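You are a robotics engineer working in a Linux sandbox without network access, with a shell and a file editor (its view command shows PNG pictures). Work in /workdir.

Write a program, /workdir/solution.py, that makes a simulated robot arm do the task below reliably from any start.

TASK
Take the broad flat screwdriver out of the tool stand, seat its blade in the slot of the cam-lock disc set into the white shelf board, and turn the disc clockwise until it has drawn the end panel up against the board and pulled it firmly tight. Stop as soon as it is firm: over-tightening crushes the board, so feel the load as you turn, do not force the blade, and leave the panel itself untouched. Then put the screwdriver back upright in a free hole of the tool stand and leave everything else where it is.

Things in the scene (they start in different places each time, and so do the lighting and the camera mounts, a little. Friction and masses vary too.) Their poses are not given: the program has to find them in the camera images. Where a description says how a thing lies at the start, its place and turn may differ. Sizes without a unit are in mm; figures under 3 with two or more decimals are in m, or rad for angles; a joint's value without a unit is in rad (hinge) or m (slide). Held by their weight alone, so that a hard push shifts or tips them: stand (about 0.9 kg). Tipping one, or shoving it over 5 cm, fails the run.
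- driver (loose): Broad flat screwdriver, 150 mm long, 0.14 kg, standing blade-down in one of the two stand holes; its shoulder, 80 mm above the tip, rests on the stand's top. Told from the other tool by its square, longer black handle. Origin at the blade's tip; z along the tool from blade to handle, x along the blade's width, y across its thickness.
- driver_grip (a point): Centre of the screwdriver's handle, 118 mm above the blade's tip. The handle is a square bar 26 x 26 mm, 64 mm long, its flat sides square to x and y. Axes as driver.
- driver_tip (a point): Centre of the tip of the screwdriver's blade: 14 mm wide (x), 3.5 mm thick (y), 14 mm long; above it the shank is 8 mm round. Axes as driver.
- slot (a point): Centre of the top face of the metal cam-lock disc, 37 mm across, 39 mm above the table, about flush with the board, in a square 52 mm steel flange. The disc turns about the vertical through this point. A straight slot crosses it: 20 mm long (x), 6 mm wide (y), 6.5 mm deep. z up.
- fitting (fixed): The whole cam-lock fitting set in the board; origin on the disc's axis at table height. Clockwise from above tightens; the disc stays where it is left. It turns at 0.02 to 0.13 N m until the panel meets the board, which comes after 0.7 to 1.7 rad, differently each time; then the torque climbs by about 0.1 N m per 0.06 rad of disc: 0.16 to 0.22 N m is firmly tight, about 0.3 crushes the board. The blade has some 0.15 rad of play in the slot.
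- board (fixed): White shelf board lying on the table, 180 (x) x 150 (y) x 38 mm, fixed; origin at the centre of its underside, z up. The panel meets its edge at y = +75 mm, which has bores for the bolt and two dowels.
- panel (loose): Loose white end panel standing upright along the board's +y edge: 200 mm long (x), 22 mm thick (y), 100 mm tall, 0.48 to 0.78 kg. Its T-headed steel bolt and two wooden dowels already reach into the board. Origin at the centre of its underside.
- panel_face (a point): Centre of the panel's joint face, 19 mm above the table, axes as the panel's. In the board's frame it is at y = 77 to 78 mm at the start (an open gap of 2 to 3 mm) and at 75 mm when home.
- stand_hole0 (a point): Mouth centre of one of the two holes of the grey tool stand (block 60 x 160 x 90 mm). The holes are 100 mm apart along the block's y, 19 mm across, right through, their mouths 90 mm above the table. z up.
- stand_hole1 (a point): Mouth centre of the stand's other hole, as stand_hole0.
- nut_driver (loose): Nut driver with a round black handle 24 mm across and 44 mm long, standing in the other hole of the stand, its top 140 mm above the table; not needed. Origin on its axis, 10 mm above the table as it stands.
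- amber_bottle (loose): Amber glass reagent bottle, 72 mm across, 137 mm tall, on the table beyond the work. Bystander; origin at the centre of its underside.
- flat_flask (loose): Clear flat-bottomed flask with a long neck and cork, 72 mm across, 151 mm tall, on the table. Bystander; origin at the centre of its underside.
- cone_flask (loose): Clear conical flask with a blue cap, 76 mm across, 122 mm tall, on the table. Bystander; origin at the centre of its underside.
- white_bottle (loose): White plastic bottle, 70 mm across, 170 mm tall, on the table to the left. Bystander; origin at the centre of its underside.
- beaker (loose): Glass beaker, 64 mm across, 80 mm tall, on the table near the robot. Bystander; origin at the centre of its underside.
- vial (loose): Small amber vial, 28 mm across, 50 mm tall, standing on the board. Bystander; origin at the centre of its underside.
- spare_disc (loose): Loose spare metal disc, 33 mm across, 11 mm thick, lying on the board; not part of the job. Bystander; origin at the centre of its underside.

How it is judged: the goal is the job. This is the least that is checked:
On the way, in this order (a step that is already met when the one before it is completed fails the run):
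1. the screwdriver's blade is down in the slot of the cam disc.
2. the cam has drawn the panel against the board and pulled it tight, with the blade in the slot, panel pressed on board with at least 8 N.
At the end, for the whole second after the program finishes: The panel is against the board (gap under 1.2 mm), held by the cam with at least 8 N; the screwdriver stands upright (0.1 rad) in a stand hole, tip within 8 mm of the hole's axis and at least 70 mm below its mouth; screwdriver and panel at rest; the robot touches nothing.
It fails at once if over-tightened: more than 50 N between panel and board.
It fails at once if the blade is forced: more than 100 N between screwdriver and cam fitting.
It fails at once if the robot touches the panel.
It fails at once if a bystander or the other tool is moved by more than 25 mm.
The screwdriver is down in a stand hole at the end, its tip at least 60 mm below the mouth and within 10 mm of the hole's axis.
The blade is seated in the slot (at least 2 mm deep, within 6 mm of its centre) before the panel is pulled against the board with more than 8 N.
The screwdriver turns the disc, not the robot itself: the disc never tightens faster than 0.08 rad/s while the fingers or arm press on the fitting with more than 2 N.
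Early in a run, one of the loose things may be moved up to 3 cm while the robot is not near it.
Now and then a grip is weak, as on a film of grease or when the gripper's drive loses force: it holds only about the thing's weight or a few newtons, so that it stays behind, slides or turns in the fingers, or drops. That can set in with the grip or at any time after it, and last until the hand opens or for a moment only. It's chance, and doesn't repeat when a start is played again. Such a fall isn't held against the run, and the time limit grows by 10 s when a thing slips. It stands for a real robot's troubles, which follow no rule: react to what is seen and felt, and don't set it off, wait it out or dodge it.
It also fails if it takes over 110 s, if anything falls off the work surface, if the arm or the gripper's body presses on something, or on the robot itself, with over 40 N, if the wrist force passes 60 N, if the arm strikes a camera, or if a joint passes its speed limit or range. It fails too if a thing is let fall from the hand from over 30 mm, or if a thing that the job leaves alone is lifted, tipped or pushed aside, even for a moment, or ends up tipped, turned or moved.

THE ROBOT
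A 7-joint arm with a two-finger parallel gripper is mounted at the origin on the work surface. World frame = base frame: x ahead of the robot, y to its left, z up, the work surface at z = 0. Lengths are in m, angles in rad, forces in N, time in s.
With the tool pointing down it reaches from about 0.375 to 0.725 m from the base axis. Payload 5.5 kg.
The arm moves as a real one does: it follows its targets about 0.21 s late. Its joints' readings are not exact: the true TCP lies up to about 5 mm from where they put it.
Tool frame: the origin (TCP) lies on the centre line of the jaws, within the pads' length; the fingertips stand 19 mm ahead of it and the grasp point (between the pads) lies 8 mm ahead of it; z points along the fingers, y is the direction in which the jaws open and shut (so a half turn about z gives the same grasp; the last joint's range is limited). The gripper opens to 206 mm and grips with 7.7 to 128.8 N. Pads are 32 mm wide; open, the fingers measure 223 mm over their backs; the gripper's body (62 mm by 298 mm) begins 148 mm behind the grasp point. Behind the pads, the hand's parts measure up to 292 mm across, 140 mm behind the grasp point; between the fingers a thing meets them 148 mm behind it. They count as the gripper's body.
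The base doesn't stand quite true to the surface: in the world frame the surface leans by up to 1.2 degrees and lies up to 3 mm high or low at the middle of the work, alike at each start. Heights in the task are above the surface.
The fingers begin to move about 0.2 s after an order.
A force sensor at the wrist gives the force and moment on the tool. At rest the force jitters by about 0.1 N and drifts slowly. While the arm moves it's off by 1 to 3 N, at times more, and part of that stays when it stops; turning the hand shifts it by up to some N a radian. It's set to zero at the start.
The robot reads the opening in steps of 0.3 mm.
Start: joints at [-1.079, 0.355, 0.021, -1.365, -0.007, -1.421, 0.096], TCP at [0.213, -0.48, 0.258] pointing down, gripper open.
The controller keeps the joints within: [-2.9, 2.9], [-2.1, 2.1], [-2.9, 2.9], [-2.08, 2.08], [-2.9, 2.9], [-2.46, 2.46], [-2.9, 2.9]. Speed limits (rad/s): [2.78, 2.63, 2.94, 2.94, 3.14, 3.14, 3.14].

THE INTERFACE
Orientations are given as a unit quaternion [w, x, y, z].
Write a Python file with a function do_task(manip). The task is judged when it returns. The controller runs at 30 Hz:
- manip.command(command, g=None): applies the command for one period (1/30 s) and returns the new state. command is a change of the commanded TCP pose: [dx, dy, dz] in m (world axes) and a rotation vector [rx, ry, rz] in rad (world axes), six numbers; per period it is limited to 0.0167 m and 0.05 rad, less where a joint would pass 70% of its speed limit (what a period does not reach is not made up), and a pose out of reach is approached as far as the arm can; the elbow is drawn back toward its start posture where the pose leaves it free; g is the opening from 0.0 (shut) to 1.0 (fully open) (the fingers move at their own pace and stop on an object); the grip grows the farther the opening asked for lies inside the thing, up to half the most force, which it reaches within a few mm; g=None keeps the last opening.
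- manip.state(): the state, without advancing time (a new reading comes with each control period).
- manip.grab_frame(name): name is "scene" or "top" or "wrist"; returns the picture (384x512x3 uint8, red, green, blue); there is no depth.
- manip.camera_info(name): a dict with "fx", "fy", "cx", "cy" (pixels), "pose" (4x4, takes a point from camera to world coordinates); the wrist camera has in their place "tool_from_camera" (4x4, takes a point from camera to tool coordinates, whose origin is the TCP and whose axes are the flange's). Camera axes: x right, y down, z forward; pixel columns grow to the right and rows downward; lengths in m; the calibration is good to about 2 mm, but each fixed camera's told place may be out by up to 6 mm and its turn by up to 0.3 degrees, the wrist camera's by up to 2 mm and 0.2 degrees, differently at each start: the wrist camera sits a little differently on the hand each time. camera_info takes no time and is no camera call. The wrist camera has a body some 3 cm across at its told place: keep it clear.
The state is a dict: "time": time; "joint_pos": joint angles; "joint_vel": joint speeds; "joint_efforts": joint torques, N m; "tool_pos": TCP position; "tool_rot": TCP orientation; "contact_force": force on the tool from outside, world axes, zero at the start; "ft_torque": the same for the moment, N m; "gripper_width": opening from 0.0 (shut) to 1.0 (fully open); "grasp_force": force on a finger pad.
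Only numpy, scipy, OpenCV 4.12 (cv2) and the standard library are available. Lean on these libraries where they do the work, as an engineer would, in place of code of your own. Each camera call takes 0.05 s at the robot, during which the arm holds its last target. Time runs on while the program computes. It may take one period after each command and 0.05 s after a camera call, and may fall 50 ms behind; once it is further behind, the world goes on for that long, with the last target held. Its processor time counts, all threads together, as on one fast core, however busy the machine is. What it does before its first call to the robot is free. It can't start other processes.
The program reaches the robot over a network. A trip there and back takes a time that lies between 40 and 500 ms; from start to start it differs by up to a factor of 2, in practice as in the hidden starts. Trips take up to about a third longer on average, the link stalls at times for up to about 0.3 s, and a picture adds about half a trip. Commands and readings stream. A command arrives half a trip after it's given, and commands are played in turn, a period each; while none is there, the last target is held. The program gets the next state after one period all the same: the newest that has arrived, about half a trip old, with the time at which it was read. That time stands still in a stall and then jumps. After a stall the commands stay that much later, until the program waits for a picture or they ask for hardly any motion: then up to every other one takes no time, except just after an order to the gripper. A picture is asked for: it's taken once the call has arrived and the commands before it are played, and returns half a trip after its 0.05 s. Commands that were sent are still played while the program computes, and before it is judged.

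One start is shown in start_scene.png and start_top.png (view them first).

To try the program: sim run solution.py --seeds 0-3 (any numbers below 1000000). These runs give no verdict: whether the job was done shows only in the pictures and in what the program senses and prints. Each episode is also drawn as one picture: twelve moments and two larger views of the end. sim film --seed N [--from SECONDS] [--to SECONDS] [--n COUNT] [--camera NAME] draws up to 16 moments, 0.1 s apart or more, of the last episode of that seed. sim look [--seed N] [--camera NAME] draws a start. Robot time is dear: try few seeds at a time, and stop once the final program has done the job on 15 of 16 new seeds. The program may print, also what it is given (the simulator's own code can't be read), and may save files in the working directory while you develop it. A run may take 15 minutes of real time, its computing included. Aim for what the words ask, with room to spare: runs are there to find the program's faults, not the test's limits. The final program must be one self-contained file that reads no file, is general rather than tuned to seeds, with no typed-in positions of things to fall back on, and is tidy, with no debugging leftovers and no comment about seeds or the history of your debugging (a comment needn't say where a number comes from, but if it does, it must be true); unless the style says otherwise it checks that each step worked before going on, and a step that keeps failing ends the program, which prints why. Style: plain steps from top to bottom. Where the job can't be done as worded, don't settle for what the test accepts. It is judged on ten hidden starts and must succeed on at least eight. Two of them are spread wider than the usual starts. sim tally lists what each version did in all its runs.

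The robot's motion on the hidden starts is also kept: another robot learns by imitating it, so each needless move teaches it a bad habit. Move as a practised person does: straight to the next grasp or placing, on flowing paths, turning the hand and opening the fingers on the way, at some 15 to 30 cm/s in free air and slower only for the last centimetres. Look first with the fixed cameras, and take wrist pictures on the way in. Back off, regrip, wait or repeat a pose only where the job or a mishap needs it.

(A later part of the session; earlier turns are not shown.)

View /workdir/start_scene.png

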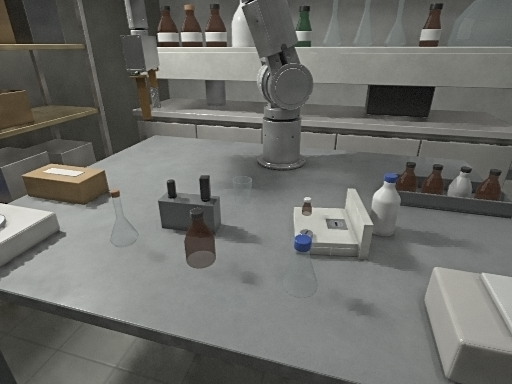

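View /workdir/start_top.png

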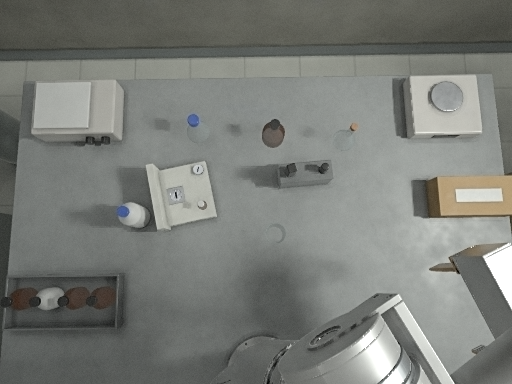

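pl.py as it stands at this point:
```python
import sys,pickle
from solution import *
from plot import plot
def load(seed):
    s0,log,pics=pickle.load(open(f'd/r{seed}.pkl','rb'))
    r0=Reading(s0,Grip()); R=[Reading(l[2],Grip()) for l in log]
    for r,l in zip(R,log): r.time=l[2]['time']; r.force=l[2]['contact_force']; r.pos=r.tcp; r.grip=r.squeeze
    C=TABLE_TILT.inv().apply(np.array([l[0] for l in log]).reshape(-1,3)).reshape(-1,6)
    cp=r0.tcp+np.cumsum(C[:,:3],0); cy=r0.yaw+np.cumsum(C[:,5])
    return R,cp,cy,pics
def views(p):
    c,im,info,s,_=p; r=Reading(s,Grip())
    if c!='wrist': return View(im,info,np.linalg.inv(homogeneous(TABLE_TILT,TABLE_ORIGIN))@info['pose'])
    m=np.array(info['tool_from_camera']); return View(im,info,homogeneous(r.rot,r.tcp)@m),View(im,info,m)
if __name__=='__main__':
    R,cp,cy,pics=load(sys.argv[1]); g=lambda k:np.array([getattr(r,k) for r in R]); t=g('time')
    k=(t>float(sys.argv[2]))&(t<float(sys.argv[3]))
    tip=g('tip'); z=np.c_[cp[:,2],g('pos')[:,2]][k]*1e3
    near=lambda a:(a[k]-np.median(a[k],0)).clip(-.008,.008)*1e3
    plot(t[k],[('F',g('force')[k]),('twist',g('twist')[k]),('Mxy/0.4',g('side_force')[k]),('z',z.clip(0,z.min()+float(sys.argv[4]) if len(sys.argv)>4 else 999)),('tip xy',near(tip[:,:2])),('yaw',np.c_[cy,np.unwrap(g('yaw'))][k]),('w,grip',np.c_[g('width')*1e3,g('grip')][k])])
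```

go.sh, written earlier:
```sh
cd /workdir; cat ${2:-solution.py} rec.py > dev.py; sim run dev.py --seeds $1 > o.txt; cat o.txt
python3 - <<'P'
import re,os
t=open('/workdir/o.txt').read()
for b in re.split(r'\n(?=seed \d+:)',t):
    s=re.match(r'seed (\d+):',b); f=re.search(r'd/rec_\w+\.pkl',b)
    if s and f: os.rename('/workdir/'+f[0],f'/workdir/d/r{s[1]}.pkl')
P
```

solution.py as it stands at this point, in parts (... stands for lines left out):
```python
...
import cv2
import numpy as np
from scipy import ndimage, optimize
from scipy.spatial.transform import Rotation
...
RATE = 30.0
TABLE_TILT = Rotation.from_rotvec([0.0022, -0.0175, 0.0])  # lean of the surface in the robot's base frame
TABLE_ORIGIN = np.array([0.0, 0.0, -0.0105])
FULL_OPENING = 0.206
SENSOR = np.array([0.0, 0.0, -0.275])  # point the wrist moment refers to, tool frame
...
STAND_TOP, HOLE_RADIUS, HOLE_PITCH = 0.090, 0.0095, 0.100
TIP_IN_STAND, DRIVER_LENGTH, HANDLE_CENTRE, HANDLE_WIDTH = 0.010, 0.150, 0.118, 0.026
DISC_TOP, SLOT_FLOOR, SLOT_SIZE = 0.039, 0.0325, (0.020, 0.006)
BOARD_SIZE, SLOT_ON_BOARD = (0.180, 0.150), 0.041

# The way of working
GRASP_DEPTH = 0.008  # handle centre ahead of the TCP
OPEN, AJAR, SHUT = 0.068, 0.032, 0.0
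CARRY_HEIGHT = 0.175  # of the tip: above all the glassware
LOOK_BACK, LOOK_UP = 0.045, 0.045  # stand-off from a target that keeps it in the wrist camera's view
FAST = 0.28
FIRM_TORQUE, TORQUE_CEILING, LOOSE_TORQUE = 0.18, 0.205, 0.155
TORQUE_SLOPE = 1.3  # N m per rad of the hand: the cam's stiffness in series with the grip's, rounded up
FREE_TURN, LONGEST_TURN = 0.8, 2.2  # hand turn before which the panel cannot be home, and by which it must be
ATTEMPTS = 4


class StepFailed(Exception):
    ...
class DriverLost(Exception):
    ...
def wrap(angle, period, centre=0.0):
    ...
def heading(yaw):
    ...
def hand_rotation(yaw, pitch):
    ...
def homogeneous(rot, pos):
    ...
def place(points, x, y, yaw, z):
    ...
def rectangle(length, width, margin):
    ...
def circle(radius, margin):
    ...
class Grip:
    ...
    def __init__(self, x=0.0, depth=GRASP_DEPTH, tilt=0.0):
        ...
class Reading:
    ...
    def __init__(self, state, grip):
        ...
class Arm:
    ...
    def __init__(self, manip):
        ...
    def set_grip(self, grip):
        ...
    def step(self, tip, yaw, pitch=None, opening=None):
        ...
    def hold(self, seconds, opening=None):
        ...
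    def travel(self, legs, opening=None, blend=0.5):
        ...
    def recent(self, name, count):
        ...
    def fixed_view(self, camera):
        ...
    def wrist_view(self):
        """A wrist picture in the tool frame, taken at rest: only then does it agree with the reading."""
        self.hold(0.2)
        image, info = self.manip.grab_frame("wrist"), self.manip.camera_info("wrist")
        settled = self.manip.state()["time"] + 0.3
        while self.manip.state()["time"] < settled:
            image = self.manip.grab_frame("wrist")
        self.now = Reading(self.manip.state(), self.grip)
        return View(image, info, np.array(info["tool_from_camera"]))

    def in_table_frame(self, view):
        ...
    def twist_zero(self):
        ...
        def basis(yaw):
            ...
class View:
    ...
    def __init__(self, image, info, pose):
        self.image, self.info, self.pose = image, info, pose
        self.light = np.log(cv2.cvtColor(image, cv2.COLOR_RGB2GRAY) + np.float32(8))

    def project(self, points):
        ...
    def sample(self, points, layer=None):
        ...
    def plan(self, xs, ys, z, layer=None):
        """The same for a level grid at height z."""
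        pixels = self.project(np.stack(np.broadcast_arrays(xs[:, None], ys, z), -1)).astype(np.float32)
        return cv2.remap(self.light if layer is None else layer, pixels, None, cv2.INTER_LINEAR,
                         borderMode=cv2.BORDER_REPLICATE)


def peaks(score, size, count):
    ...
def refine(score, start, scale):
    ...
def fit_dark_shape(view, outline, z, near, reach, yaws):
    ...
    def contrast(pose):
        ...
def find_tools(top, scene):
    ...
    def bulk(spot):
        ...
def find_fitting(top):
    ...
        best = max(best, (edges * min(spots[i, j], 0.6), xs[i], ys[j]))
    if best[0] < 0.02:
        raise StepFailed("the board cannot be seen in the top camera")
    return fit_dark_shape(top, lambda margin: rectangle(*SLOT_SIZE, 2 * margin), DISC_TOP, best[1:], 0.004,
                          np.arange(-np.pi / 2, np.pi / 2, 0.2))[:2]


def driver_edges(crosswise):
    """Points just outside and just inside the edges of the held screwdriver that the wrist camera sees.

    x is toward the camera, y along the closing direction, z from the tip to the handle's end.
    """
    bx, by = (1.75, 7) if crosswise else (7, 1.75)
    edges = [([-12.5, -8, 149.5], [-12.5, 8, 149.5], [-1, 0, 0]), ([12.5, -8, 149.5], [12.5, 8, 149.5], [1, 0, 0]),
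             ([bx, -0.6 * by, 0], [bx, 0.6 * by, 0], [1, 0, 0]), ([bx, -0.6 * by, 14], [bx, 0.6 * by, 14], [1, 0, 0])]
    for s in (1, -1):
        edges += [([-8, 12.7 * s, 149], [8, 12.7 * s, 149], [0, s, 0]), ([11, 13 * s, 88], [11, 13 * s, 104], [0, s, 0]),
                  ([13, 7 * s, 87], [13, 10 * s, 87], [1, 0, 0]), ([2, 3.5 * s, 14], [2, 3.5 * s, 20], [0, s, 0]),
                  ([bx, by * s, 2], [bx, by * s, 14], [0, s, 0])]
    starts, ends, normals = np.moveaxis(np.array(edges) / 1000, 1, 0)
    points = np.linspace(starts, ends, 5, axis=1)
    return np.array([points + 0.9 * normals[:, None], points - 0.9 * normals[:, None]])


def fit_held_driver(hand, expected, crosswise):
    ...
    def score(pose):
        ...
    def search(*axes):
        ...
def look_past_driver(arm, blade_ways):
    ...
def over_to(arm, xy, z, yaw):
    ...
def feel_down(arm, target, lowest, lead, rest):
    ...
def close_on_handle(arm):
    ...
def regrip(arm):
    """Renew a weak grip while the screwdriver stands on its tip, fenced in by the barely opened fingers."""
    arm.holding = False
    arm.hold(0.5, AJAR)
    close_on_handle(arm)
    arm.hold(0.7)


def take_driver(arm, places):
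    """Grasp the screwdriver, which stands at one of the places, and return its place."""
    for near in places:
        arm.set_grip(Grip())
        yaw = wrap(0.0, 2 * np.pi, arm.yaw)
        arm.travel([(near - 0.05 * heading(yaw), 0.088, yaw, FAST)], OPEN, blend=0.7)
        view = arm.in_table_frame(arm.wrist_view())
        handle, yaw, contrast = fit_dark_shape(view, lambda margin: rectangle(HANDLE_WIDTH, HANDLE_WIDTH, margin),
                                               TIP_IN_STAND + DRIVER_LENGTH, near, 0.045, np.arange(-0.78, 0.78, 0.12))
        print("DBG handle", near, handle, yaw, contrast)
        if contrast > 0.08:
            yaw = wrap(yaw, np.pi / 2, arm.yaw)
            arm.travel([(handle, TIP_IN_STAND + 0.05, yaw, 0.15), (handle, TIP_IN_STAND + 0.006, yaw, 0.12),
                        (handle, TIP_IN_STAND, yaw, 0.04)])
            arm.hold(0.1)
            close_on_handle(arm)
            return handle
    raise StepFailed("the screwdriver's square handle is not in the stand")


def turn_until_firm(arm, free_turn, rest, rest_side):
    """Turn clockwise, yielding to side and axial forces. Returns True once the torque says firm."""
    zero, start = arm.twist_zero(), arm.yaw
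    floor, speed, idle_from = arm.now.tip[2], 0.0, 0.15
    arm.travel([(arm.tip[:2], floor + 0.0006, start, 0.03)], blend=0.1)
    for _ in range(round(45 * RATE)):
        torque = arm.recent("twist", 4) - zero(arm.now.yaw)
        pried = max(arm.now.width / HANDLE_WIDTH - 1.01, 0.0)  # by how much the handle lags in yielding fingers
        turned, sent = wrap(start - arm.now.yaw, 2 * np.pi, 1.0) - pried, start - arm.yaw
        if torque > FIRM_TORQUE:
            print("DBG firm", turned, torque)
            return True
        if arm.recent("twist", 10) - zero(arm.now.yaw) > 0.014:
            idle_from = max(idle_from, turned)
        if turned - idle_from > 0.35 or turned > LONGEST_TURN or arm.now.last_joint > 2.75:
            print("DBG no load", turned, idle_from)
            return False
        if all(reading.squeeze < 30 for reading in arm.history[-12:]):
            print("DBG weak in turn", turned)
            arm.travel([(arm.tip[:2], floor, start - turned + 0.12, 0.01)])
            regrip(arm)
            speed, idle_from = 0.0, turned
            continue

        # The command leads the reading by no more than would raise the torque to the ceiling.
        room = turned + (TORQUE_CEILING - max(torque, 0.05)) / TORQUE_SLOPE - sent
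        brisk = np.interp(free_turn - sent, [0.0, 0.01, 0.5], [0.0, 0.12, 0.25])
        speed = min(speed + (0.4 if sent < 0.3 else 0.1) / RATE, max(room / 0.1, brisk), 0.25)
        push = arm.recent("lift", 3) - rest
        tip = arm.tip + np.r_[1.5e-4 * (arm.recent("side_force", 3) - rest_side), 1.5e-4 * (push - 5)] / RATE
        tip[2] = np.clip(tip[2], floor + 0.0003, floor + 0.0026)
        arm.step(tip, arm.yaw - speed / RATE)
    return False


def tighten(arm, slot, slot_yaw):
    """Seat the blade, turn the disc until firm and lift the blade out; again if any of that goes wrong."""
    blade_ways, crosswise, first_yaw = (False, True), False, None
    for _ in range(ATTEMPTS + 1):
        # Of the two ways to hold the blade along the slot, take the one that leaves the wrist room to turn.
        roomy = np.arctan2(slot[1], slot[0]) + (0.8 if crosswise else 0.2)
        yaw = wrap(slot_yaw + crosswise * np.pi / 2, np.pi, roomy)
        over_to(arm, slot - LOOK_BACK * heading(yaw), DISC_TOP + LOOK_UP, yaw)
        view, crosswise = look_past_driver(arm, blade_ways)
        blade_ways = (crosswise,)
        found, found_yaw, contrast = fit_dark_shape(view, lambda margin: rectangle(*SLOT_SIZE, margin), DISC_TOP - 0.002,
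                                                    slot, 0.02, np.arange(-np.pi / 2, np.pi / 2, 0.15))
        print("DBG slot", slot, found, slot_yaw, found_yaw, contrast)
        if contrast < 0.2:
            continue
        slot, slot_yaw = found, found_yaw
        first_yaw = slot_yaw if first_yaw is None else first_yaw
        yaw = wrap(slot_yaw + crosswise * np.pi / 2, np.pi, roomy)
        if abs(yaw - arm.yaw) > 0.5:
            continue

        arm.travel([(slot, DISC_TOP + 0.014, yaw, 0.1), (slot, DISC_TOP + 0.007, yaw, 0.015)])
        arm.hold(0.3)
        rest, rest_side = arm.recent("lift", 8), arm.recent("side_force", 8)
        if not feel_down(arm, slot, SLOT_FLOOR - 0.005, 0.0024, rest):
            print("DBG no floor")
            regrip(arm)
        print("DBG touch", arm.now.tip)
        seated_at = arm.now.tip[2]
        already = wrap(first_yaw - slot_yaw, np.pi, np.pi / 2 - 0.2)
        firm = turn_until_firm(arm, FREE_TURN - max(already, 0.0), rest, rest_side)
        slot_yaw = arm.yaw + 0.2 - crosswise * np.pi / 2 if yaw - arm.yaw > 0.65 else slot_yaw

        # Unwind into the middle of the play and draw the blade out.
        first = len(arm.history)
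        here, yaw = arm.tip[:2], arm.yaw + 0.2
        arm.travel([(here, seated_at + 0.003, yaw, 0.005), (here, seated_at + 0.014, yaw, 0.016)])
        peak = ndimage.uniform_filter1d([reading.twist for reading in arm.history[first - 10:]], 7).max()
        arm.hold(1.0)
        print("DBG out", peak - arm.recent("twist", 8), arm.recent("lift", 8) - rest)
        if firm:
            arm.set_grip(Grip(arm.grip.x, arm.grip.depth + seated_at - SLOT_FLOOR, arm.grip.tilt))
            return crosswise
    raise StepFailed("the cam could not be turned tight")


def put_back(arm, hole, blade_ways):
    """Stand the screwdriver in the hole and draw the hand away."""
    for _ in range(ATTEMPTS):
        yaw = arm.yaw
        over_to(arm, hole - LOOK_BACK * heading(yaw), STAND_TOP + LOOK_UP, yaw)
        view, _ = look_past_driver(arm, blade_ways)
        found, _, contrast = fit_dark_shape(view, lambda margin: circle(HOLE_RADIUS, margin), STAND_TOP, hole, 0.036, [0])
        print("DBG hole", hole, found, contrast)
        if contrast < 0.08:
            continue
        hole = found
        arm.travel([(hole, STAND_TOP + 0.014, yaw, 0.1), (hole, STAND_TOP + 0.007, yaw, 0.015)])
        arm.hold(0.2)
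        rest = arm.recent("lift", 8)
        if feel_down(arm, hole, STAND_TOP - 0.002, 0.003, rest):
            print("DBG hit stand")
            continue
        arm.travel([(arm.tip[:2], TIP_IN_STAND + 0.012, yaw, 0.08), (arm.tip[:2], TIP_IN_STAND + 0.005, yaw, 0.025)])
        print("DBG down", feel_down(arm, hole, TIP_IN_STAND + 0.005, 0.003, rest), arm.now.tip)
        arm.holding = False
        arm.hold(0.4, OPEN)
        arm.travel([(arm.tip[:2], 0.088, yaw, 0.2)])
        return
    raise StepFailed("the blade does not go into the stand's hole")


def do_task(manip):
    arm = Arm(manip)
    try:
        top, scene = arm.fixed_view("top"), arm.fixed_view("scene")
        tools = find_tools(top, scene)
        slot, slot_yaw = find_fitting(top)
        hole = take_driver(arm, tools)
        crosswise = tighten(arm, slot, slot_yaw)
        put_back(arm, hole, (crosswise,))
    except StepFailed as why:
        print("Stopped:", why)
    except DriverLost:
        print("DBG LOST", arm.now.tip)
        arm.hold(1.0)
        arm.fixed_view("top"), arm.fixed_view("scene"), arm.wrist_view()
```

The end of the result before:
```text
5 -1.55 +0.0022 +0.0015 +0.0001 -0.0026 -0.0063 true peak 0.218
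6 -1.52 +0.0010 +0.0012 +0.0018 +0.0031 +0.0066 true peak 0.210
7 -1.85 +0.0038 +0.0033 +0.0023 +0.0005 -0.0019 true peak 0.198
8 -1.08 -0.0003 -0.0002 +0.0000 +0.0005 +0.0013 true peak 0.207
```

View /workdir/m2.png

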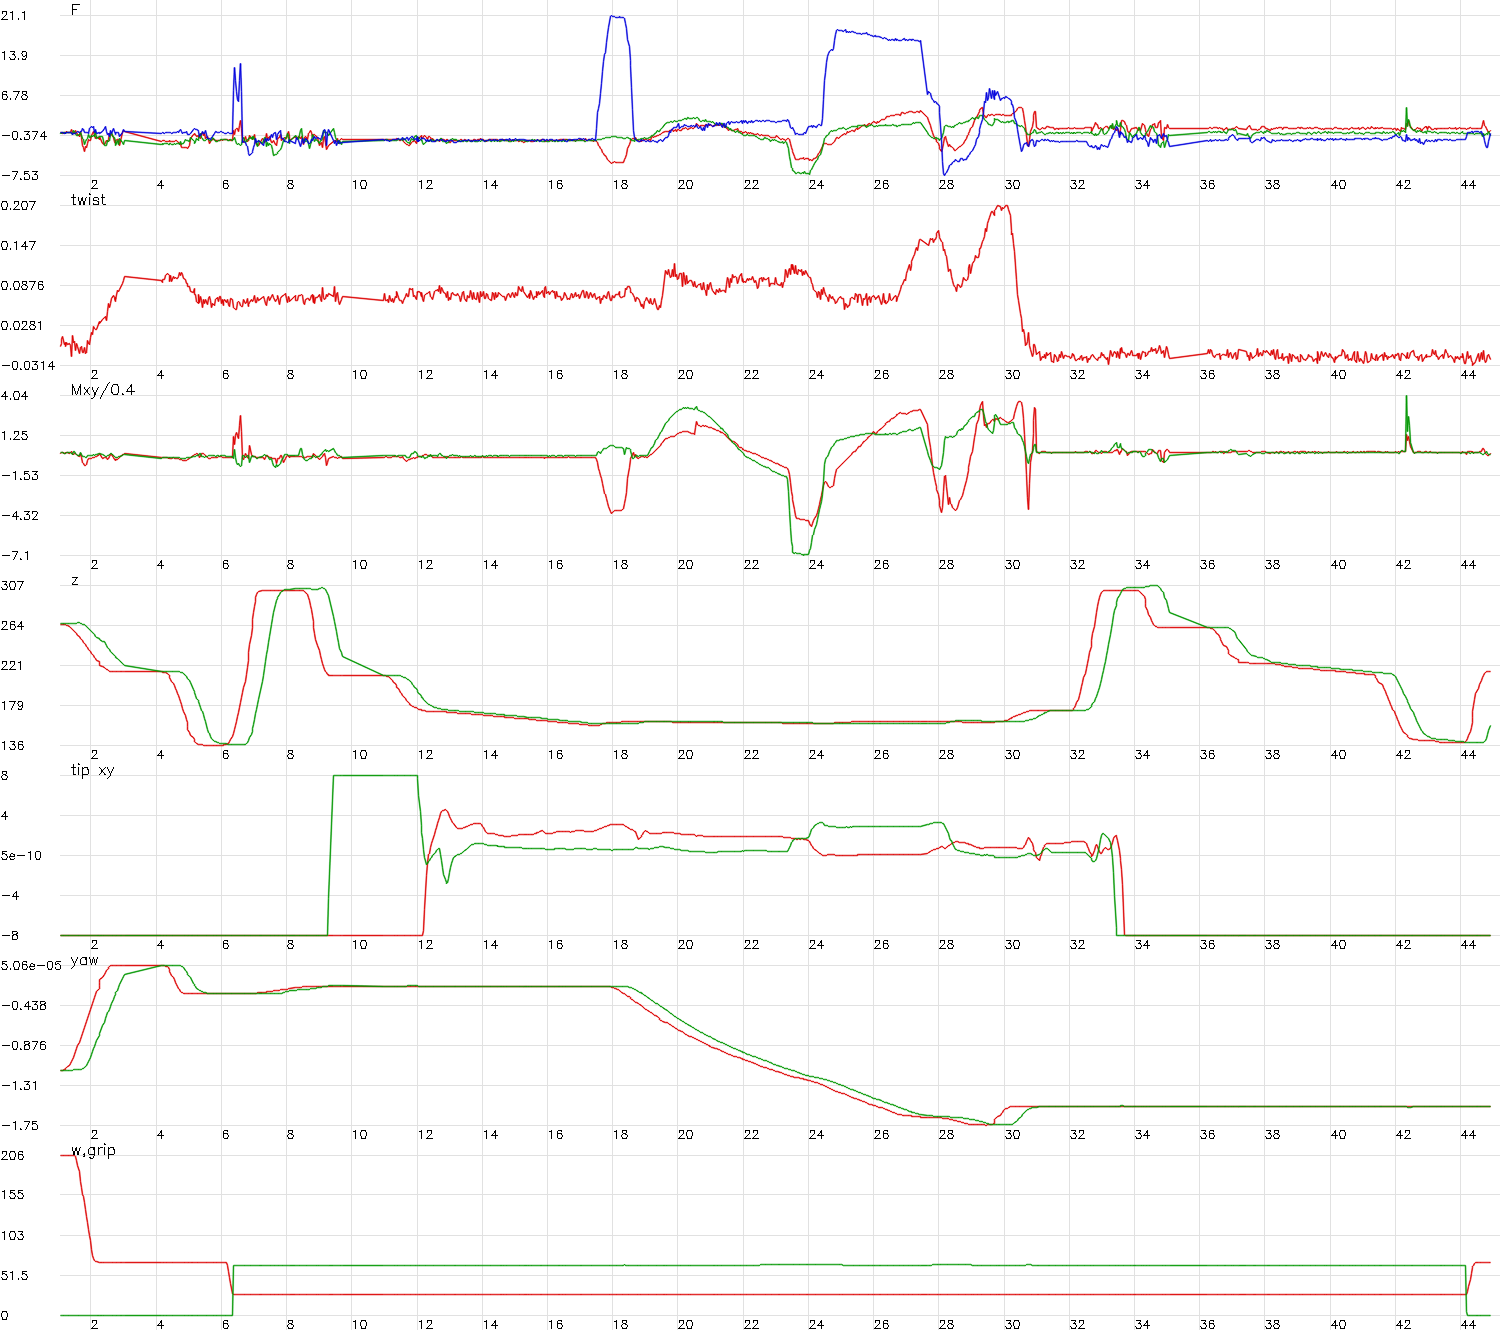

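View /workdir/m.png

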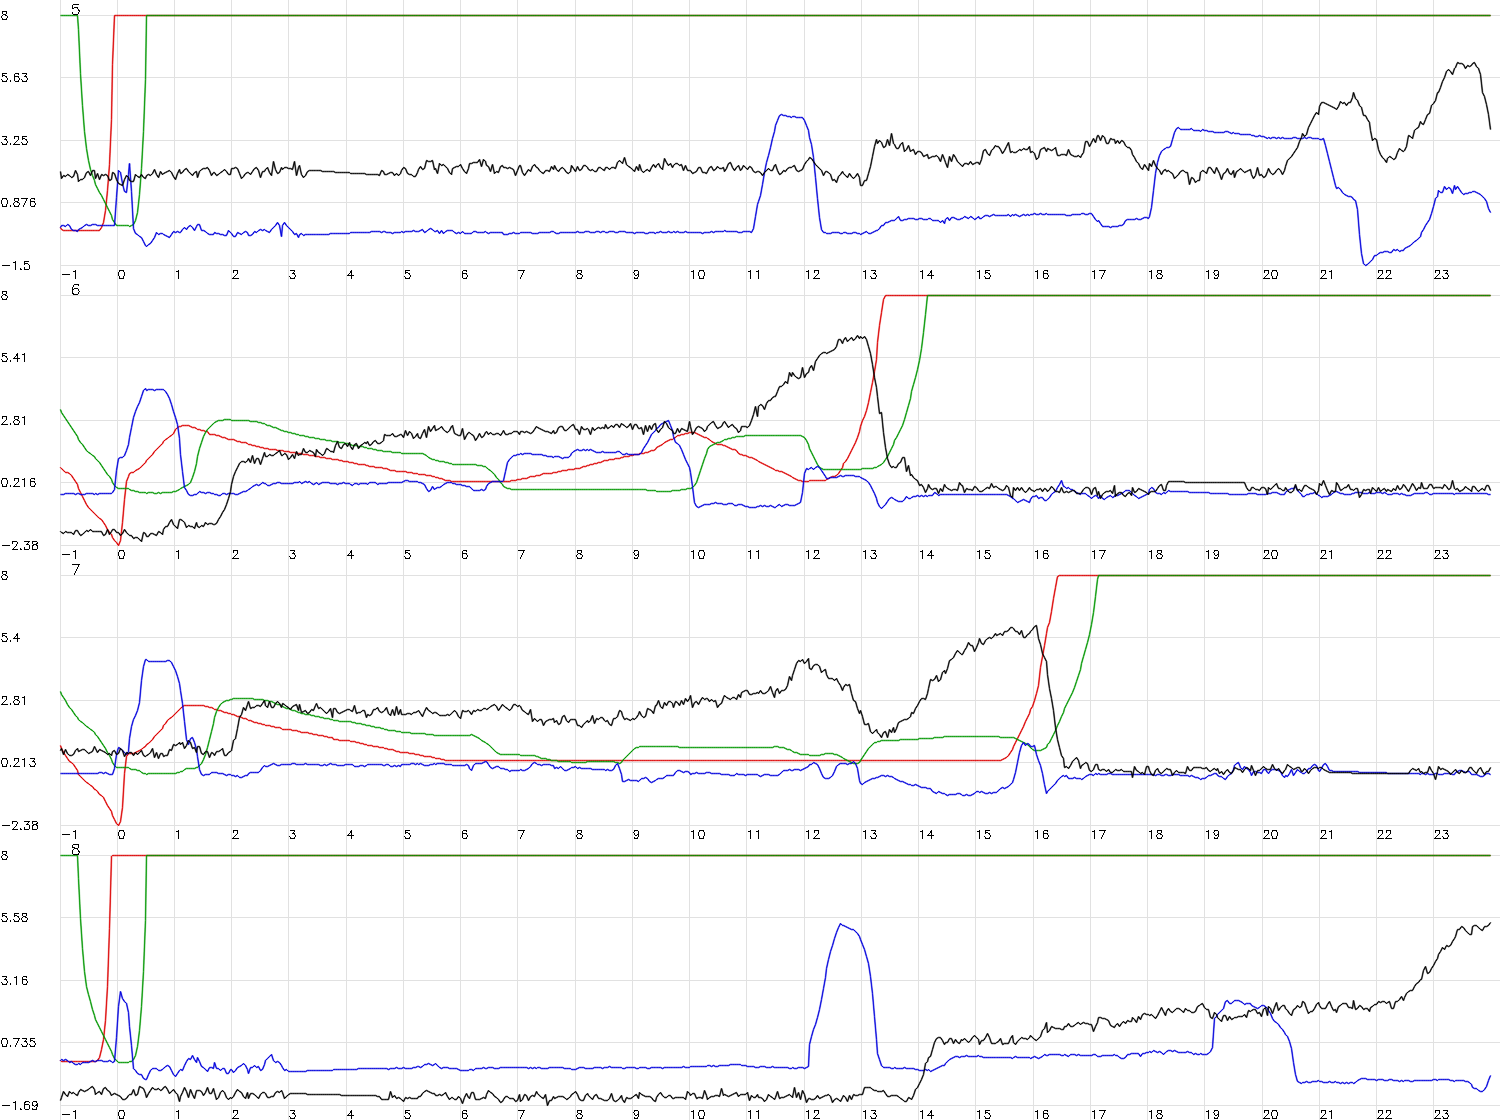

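```bash
cd /workdir; cat > t9.py <<'E'
from pl import *
import sys
rows=[];T=np.arange(0,19.5,.033)
for s in map(int,sys.argv[1:]):
    R,cp,cy,pics=load(s); g=lambda k:np.array([getattr(r,k) for r in R]); t=g('time'); F=g('force'); tip=g('tip'); y=g('yaw')
    k=np.argmax((t>11)&(F[:,2]>4)); I=lambda a:np.interp(T+t[k],t,a)*(1 if 1 else 0)
    c,sn=np.cos(y),np.sin(y); loc=lambda v:np.c_[I(c*v[:,0]+sn*v[:,1]),I(-sn*v[:,0]+c*v[:,1])]
    rows+=[(f'{s} twist, turned/10',np.c_[I(g('twist')),I(y[k]-y)/10]),('side force hand frame',loc(g('side_force'))),('tip hand frame, z',np.c_[loc(tip[:,:2]-tip[k,:2]),I(tip[:,2]-tip[k,2])].clip(-.005,.005)*1e3)]
plot(T,rows,H=220)
E
python3 t9.py 5 7
```

View /workdir/m.png

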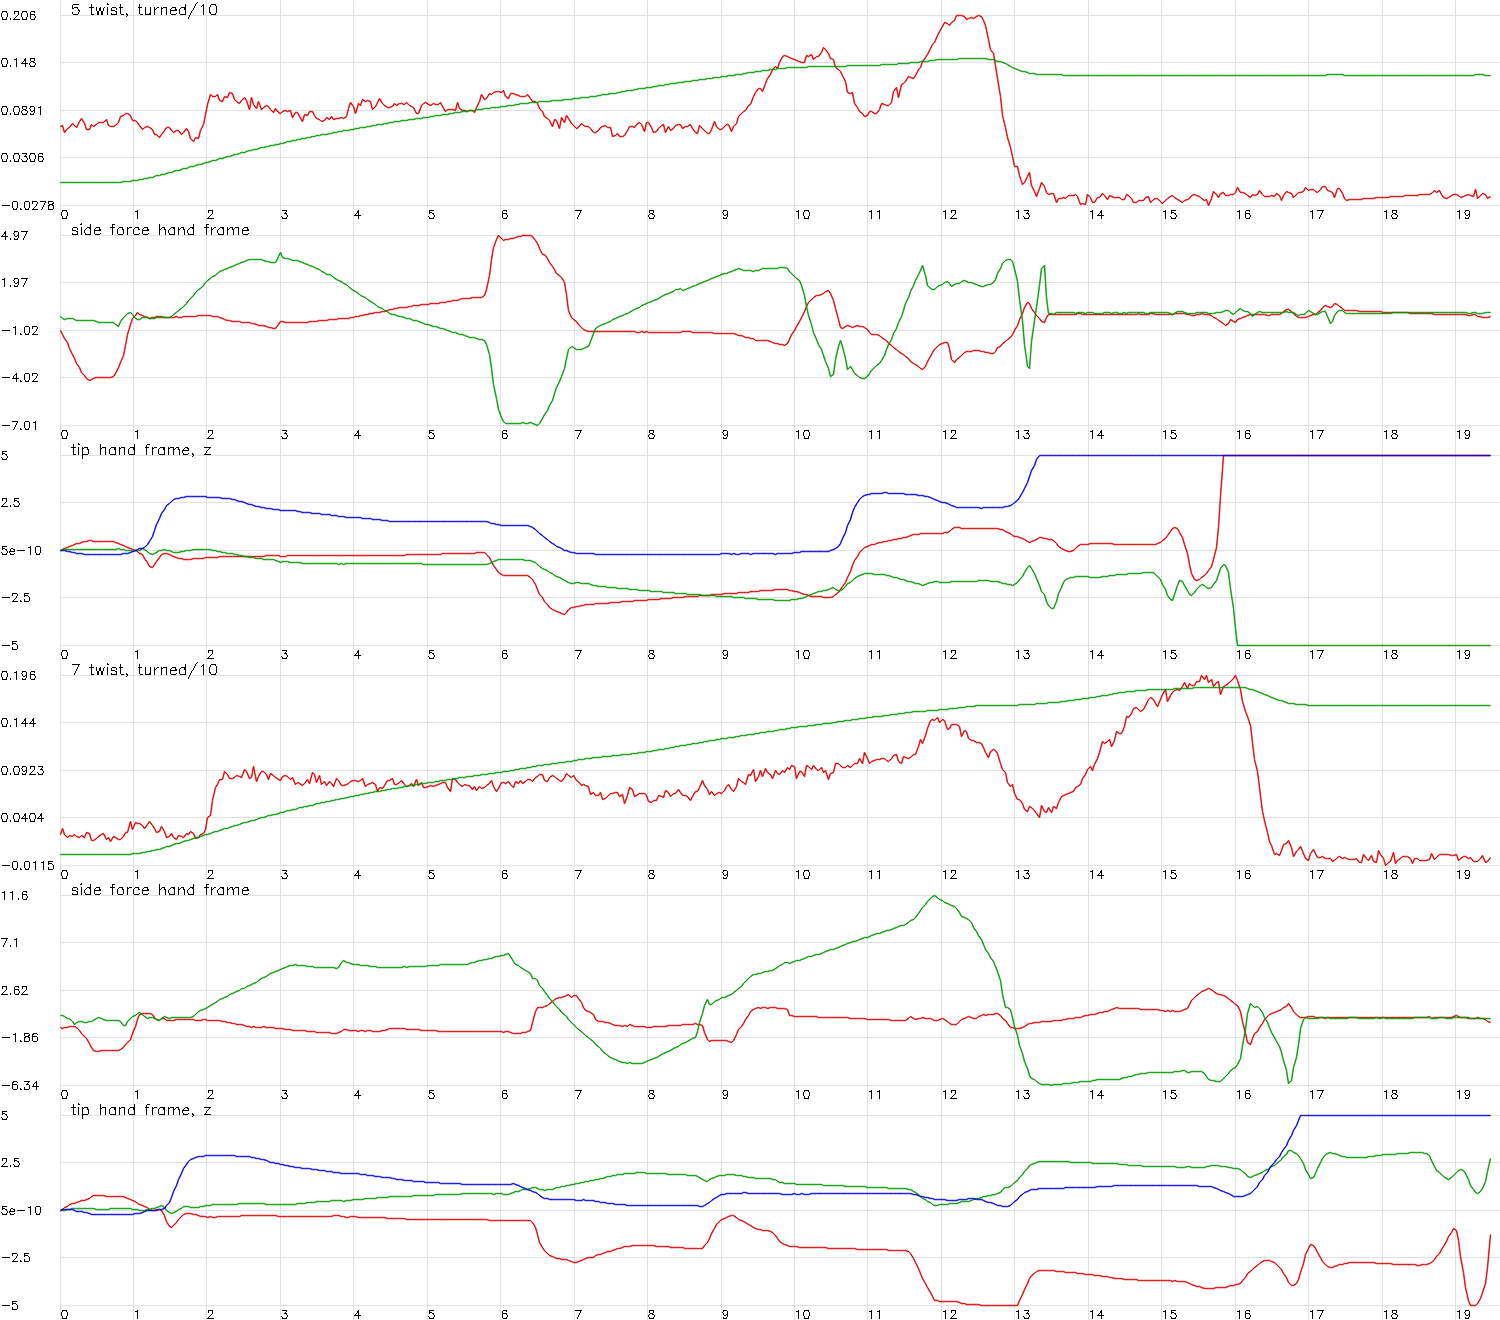

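```bash
cd /workdir; cat > t10.py <<'E'
from pl import *
import sys
np.set_printoptions(precision=2,suppress=True,linewidth=170)
ims=[]
for s in sys.argv[1:]:
    if s.startswith('o'):
        import shutil; shutil.copy(f'd/old/r{s[1:]}.pkl',f'd/r{s}.pkl')
    R,cp,cy,pics=load(s); w=[p for p in pics if p[0]=='wrist']; out=[]
    for pic in w:
        _,h=views(pic); wd=pic[3]['gripper_width']*.206
        col=np.log(h.image+np.float32(8)); brown=col[...,0]-col[...,2]
        xs=np.arange(.008,.022,.0001); ys=(wd/2+np.linspace(.0035,.006,5))*[[1],[-1]]
        P=np.stack(np.broadcast_arrays(xs[:,None],ys.ravel(),.019),-1)
        o=[]
        for layer in (brown,-h.light):
            pr=(h.sample(P-[.001,0,0],layer)-h.sample(P+[.001,0,0],layer)).mean(1); o.append((round(xs[pr.argmax()]*1e3,1),round(pr.max(),2)))
        out.append(o[0])
    g=lambda k:np.array([getattr(r,k) for r in R]); t=g('time'); F=g('force'); tip=g('tip'); y=g('yaw')
    k=np.argmax((t>11)&(F[:,2]>4)); th=y[k]-y; m=(th>.6)&(tip[:,2]<tip[k,2]+.004)&(t<t[np.argmax(th)])&(t>t[k])
    e=tip[:,:2]-tip[k,:2]; ey=-np.sin(y)*e[:,0]+np.cos(y)*e[:,1]
    print(s,str(out).replace('np.float64','').replace('np.float32',''),'dx from turn %.1f'%(1e3*(ey*np.sin(th))[m].sum()/(np.sin(th)**2)[m].sum()))
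    _,h=views(w[len(w)//2]); im=cv2.resize(h.image[185:225,215:285],None,fx=6,fy=6,interpolation=cv2.INTER_CUBIC)
    for u in h.project(np.array([[.016,sg*yy,.019] for sg in (1,-1) for yy in (.013,.0165,.019)])): cv2.circle(im,tuple(((u-[214.5,184.5])*6).astype(int)),1,(255,0,0))
    ims.append(im)
cv2.imwrite('m.png',np.vstack([np.hstack(ims[:4]),np.hstack(ims[4:8])])[...,::-1])
E
python3 t10.py 5 6 7 8 o0 o1 o2 o3 o4 o5
```

View /workdir/m.png

```text
5 [((16.8), (0.13)), ((16.8), (0.13)), ((16.8), (0.07)), ((16.4), (0.07)), ((16.4), (0.15)), ((16.4), (0.15))] dx from turn -1.8
6 [((14.4), (0.1)), ((14.1), (0.09)), ((14.4), (0.07)), ((14.1), (0.07)), ((14.4), (0.1)), ((14.5), (0.1))] dx from turn 0.6
7 [((16.0), (0.13)), ((15.7), (0.12)), ((14.5), (0.1)), ((14.5), (0.1)), ((14.4), (0.14)), ((14.4), (0.14))] dx from turn 1.6
8 [((14.1), (0.09)), ((14.1), (0.09)), ((14.4), (0.07)), ((14.1), (0.07)), ((14.1), (0.12)), ((14.0), (0.12))] dx from turn 0.0
o0 [((13.7), (0.12)), ((13.7), (0.09)), ((13.3), (0.12))] dx from turn 5.0
o1 [((13.8), (0.09)), ((13.7), (0.05)), ((13.7), (0.07))] dx from turn 2.2
o2 [((13.6), (0.16)), ((13.3), (0.09)), ((13.3), (0.16))] dx from turn 1.2
o3 [((15.6), (0.13)), ((15.3), (0.09)), ((16.4), (0.1)), ((14.9), (0.07)), ((14.8), (0.11))] dx from turn 1.9
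o4 [((15.6), (0.09)), ((16.0), (0.06)), ((15.6), (0.06)), ((16.0), (0.08)), ((15.6), (0.12))] dx from turn 2.0
o5 [((16.5), (0.14)), ((16.4), (0.08)), ((16.4), (0.15))] dx from turn 2.6
```

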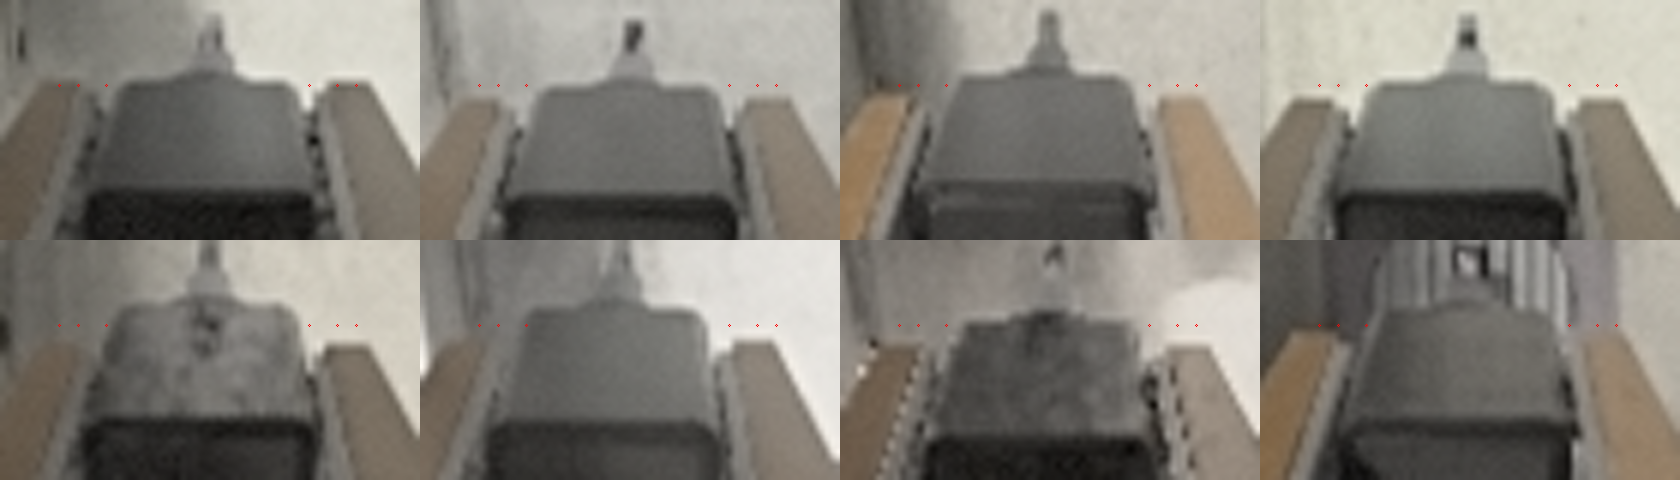

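```bash
cd /workdir; python3 - <<'E'
s=open('/workdir/solution.py').read()
def rep(a,b):
    global s
    assert s.count(a)==1,a
    s=s.replace(a,b)
rep('''        return View(image, info, np.array(info["tool_from_camera"]))
''','''        view = View(image, info, np.array(info["tool_from_camera"]))
        view.pose[0, 3] += FINGERTIP[0] - find_fingertips(view, self.now.width)
        return view
''')
rep('''SENSOR = ''','''FINGERTIP = (0.015, 0.019)  # tool x and z of the fingertips' edge that faces the wrist camera
SENSOR = ''')
rep('''def driver_edges(''','''def find_fingertips(hand, width):
    """Tool x at which the brown fingertips appear to end; it shows how far off the camera is mounted."""
    colour = np.log(hand.image + np.float32(8))
    finger = colour[..., 0] - colour[..., 2] - 0.3 * hand.light
    xs, ys = FINGERTIP[0] + np.linspace(-0.003, 0.003, 31), np.outer([1, -1], width / 2 + np.linspace(0.0035, 0.006, 5))
    inner, outer = (hand.plan(xs + shift, ys.ravel(), FINGERTIP[1], finger) for shift in (-0.001, 0.001))
    return xs[(inner - outer).mean(axis=1).argmax()]


def driver_edges(''')
rep("FIRM_TORQUE, TORQUE_CEILING, LOOSE_TORQUE = 0.18, 0.205, 0.155","FIRM_TORQUE, TORQUE_CEILING, LOOSE_TORQUE = 0.175, 0.2, 0.16")
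rep("def turn_until_firm(arm, free_turn, rest, rest_side):","def turn_until_firm(arm, crosswise, free_turn, rest, rest_side):")
rep("turn_until_firm(arm, FREE","turn_until_firm(arm, crosswise, FREE")
rep("floor, speed, idle_from = arm.now.tip[2], 0.0, 0.15","centre, floor, speed, idle_from = arm.recent(\"tip\", 15)[:2], arm.now.tip[2], 0.0, 0.15")
rep('''        torque = arm.recent("twist", 4) - zero(arm.now.yaw)
''','''        # Torque about the disc's axis: the blade can slide along the slot, which gives side forces a lever.
        along, across = (heading(arm.now.yaw + (crosswise + quarter) * np.pi / 2) for quarter in (0, 1))
        side, off_centre = arm.recent("side_force", 4) - rest_side, (arm.now.tip[:2] - centre) @ along
        torque = arm.recent("twist", 4) - zero(arm.now.yaw) + np.clip(off_centre, -0.003, 0.003) * (side @ across)
''')
rep('''np.r_[1.5e-4 * (arm.recent("side_force", 3) - rest_side), 1.5e-4''','''np.r_[1.2e-4 * side - 0.25 * off_centre * along, 1.5e-4''')
rep("(slot, DISC_TOP + 0.014, yaw, 0.1), (slot, DISC_TOP + 0.007, yaw, 0.015)","(slot, DISC_TOP + 0.012, yaw, 0.1), (slot, DISC_TOP + 0.005, yaw, 0.015)")
rep("SLOT_FLOOR - 0.005, 0.0024","SLOT_FLOOR - 0.005, 0.0026")
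rep("(hole, STAND_TOP + 0.014, yaw, 0.1), (hole, STAND_TOP + 0.007, yaw, 0.015)","(hole, STAND_TOP + 0.012, yaw, 0.1), (hole, STAND_TOP + 0.005, yaw, 0.015)")
rep("STAND_TOP - 0.002, 0.003","STAND_TOP - 0.001, 0.0038")
rep("TIP_IN_STAND + 0.012, yaw, 0.08), (arm.tip[:2], TIP_IN_STAND + 0.005, yaw, 0.025)])","TIP_IN_STAND + 0.02, yaw, 0.07), (arm.tip[:2], TIP_IN_STAND + 0.004, yaw, 0.03)],\n                   blend=0.7)")
rep("hole, TIP_IN_STAND + 0.005, 0.003","hole, TIP_IN_STAND + 0.007, 0.003")
rep("arm.hold(0.1)\n","arm.hold(0.2)\n")
rep("arm.hold(1.0)\n        print(\"DBG out\"","arm.hold(0.7)\n        print(\"DBG out\"")
open('/workdir/solution.py','w').write(s)
E
cat > summ.py <<'E'
from pl import *
import sys
for s in sys.argv[1:]:
    R,cp,cy,pics=load(s); g=lambda k:np.array([getattr(r,k) for r in R]); t=g('time'); sq=g('squeeze'); w=g('width')
    held=np.where((w<.03))[0]; a,b=held[0]+3,held[-1]-3
    weak=t[a:b][sq[a:b]<50]
    print(s,'held %.1f-%.1f'%(t[a],t[b]),'weak',(weak.min(),weak.max(),sq[a:b].min().round(1)) if len(weak) else None,'maxside %.1f'%np.abs(g('side_force')).max(), 'side in stand %.1f'%np.abs(g('side_force'))[-200:].max())
E
bash go.sh 9-16 | sed 's/np.float64//g;s/array//g' | grep -v -e drawn -e printed -e rec_; python3 summ.py $(seq 9 16)
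```

```text
seed 9: ran (45.12 s, 0.28 s of it while the program computed)
  peaks (forces smoothed over 0.04 s; joint_speed as a share of its limit): {'wrist_N': 21.6, 'joint_speed': 0.3}
    DBG handle [ 0.544 -0.166] [ 0.5421 -0.1697] 0.5776844468990141 0.36488128
    DBG held {False: (0.8), True: (0.77)} [-0.8337 -0.1994  8.0764 -1.3269]
    DBG slot [0.6092 0.1599] [0.6045 0.1585] 0.09911605581341842 0.14339396826523546 0.5042603
    DBG touch [0.6047 0.1585 0.0332]
    DBG firm 1.7360224838363187 0.17815580255328808
    DBG out 0.17731771465091029 -0.10646453296610825
    DBG held {False: (1.07)} [-0.9844  0.1195  8.6758 -5.5898]
    DBG hole [ 0.5421 -0.1697] [ 0.543 -0.169] 0.27324092
    DBG down False [ 0.5431 -0.1692  0.0163]
seed 10: ran (46.66 s, 0.22 s of it while the program computed)
  peaks (forces smoothed over 0.04 s; joint_speed as a share of its limit): {'wrist_N': 28.83, 'joint_speed': 0.36}
    DBG handle [ 0.504 -0.306] [ 0.5096 -0.3101] 0.6590380155886724 0.48565364
    DBG held {False: (1.26), True: (0.88)} [ -3.5074  -1.9961   9.1999 -13.567 ]
    DBG slot [0.5002 0.1901] [0.5027 0.1901] -0.25606889021117774 -0.3257554618564788 0.9921957
    DBG touch [0.5022 0.1898 0.0332]
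    DBG firm 1.2483720611875446 0.17584598352133457
    DBG out 0.18441421688756512 0.057589399212686576
    DBG held {False: (1.04)} [-3.1455 -1.9974 10.2245 -1.3899]
    DBG hole [ 0.5096 -0.3101] [ 0.5099 -0.3118] 0.2131033
    DBG down False [ 0.5099 -0.3119  0.0165]
seed 11: ran (63.38 s, 0.23 s of it while the program computed)
  peaks (forces smoothed over 0.04 s; joint_speed as a share of its limit): {'wrist_N': 30.33, 'joint_speed': 0.3}
    DBG handle [ 0.492 -0.446] [ 0.4927 -0.4449] 0.2197201247226585 0.41111946
    DBG held {False: (1.2), True: (1.11)} [ -0.1201   0.2115   8.2079 -16.2369]
    DBG slot [0.5088 0.0642] [0.518  0.0656] -0.37231859301529824 -0.37016837299186334 1.0825638
    DBG touch [0.5177 0.0654 0.0318]
    DBG firm 1.806637077509551 0.17675757295943179
    DBG out 0.18006071271926477 -0.14251029816087235
    DBG held {False: (0.73)} [ -1.1535  -0.6119   5.1627 -39.5829]
    DBG hole [ 0.4927 -0.4449] [ 0.4923 -0.4417] 0.37935817
    DBG hit stand
    DBG held {False: (0.8)} [ -1.4423  -0.7103   7.0052 -38.8687]
    DBG hole [ 0.4923 -0.4417] [ 0.4923 -0.4419] 0.2760533
    DBG hit stand
    DBG held {False: (0.81)} [ -1.4317  -0.6731   7.3847 -31.6805]
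    DBG hole [ 0.4923 -0.4419] [ 0.4925 -0.4419] 0.32014894
    DBG hit stand
    DBG held {False: (0.81)} [ -1.427   -0.6636   7.4807 -31.3497]
    DBG hole [ 0.4925 -0.4419] [ 0.4923 -0.4417] 0.31067264
    DBG hit stand
    Stopped: the blade does not go into the stand's hole
seed 12: ran (53.01 s, 0.4 s of it while the program computed)
  peaks (forces smoothed over 0.04 s; joint_speed as a share of its limit): {'wrist_N': 42.58, 'joint_speed': 0.34}
    DBG handle [ 0.624 -0.15 ] [ 0.6196 -0.1571] 0.5508287531188417 0.37602842
    DBG held {False: (1.09), True: (0.91)} [-1.7972 -1.1283  9.0743 -2.5215]
    DBG slot [0.5769 0.2473] [0.5803 0.2454] -0.3408991491210577 -0.27001823970472816 1.3422493
    DBG touch [0.5803 0.2454 0.0336]
    DBG firm 1.3881345540526793 0.17674614506631617
    DBG out 0.2030581641557064 -0.11268436992687247
    DBG held {False: (0.71)} [ -3.8131  -1.1551   3.649  -70.8351]
    DBG hole [ 0.6196 -0.1571] [ 0.6195 -0.1566] 0.22219956
    DBG hit stand
    DBG held {False: (0.76)} [ -3.7457  -1.1603   3.2191 -74.2461]
    DBG hole [ 0.6195 -0.1566] [ 0.6221 -0.1577] 0.3703891
    DBG hit stand
    DBG held {False: (0.82)} [ -3.5895  -1.2094   2.9658 -72.2975]
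    DBG hole [ 0.6221 -0.1577] [ 0.6197 -0.16  ] 0.21521449
    DBG hit stand
    DBG held {False: (0.74)} [ -3.579   -1.179    2.9595 -71.9559]
    DBG hole [ 0.6197 -0.16  ] [ 0.6212 -0.1556] 0.39774823
    DBG hit stand
    Stopped: the blade does not go into the stand's hole
seed 13: ran (49.66 s, 0.23 s of it while the program computed)
  peaks (forces smoothed over 0.04 s; joint_speed as a share of its limit): {'wrist_N': 29.22, 'joint_speed': 0.25}
    DBG handle [ 0.376 -0.278] [ 0.3673 -0.2927] -0.14201154221107162 0.43742168
    DBG held {False: (1.02), True: (0.96)} [0.1903 0.3409 8.1003 1.7983]
    DBG slot [0.6714 0.1294] [0.6645 0.1247] -0.1769456442903485 -0.178184075113769 0.7710719
    DBG touch [0.6646 0.1246 0.0318]
    DBG firm 1.8789757374160105 0.17851829469112218
    DBG out 0.2061997540678513 -0.2669551336184681
    DBG held {False: (0.93)} [ 0.818   0.3536  6.8937 -0.3367]
    DBG hole [ 0.3673 -0.2927] [ 0.3694 -0.2917] 0.24522078
    DBG down False [ 0.3692 -0.2923  0.0165]
seed 14: ran (46.33 s, 0.28 s of it while the program computed)
  peaks (forces smoothed over 0.04 s; joint_speed as a share of its limit): {'wrist_N': 24.92, 'joint_speed': 0.23}
    DBG handle [ 0.472 -0.262] [ 0.4723 -0.2693] 0.1786370619925553 0.30554843
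    DBG held {False: (1.13), True: (0.97)} [  0.8877  -0.5829   8.1338 -11.3751]
    DBG slot [0.6671 0.0684] [0.6712 0.0634] 0.15253757484629601 0.2346754871207643 0.65124977
    DBG touch [0.671  0.0634 0.0326]
    DBG firm 1.579869408656715 0.1775804788496211
    DBG out 0.2110526125923587 -0.25288196943062613
    DBG held {False: (0.69)} [-0.5891 -0.3592  7.7894 -2.6543]
    DBG hole [ 0.4723 -0.2693] [ 0.4756 -0.2667] 0.2655685
    DBG down False [ 0.4755 -0.2668  0.0169]
seed 15: ran (41.17 s, 0.13 s of it while the program computed)
  peaks (forces smoothed over 0.04 s; joint_speed as a share of its limit): {'wrist_N': 27.06, 'joint_speed': 0.38}
    DBG handle [ 0.604 -0.126] [ 0.6084 -0.1291] 0.6396522672444177 0.37696993
    DBG held {False: (0.95), True: (0.88)} [ -2.3048  -2.6736   8.3835 -17.3475]
    DBG slot [0.4762 0.2463] [0.4797 0.2447] -0.2951766286226839 -0.33296849896930436 0.79255176
    DBG touch [0.4797 0.2447 0.0335]
    DBG firm 1.3348136582517602 0.17541425822929804
    DBG out 0.19990600166391823 -0.23695381911535285
    DBG held {False: (0.76)} [ -1.5931  -2.0668   5.9708 -28.0555]
    DBG hole [ 0.6084 -0.1291] [ 0.6112 -0.1324] 0.20001161
    DBG down False [ 0.6115 -0.1326  0.0167]
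seed 16: ran (38.54 s, 0.28 s of it while the program computed)
  peaks (forces smoothed over 0.04 s; joint_speed as a share of its limit): {'wrist_N': 23.74, 'joint_speed': 0.22}
    DBG handle [ 0.48  -0.386] [ 0.4827 -0.3913] -0.30986796441324904 0.38971603
    DBG held {False: (1.16), True: (0.92)} [-0.128  -0.984   7.6752 -8.4328]
    DBG slot [0.5822 0.1396] [0.5902 0.145 ] -0.1725270180332522 -0.19129146167516772 0.91623425
    DBG touch [0.5899 0.1448 0.0324]
    DBG firm 1.1527284112441158 0.17573082040907972
    DBG out 0.183783465231138 -0.3268286182268858
    DBG held {False: (0.79)} [-0.1914 -1.3847  7.4281 -3.5484]
    DBG hole [ 0.4827 -0.3913] [ 0.4814 -0.3932] 0.16328275
    DBG down False [ 0.4813 -0.3936  0.017 ]
8 run
9 held 7.1-42.7 weak None maxside 6.8 side in stand 2.4
10 held 7.5-44.3 weak None maxside 4.9 side in stand 0.4
11 held 7.0-61.5 weak None maxside 5.2 side in stand 3.9
12 held 7.3-51.3 weak None maxside 7.9 side in stand 5.0
13 held 6.5-47.2 weak None maxside 5.0 side in stand 1.7
14 held 6.7-43.7 weak None maxside 6.8 side in stand 0.3
15 held 7.0-38.8 weak None maxside 9.3 side in stand 4.9
16 held 5.9-36.1 weak None maxside 8.7 side in stand 2.1
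```

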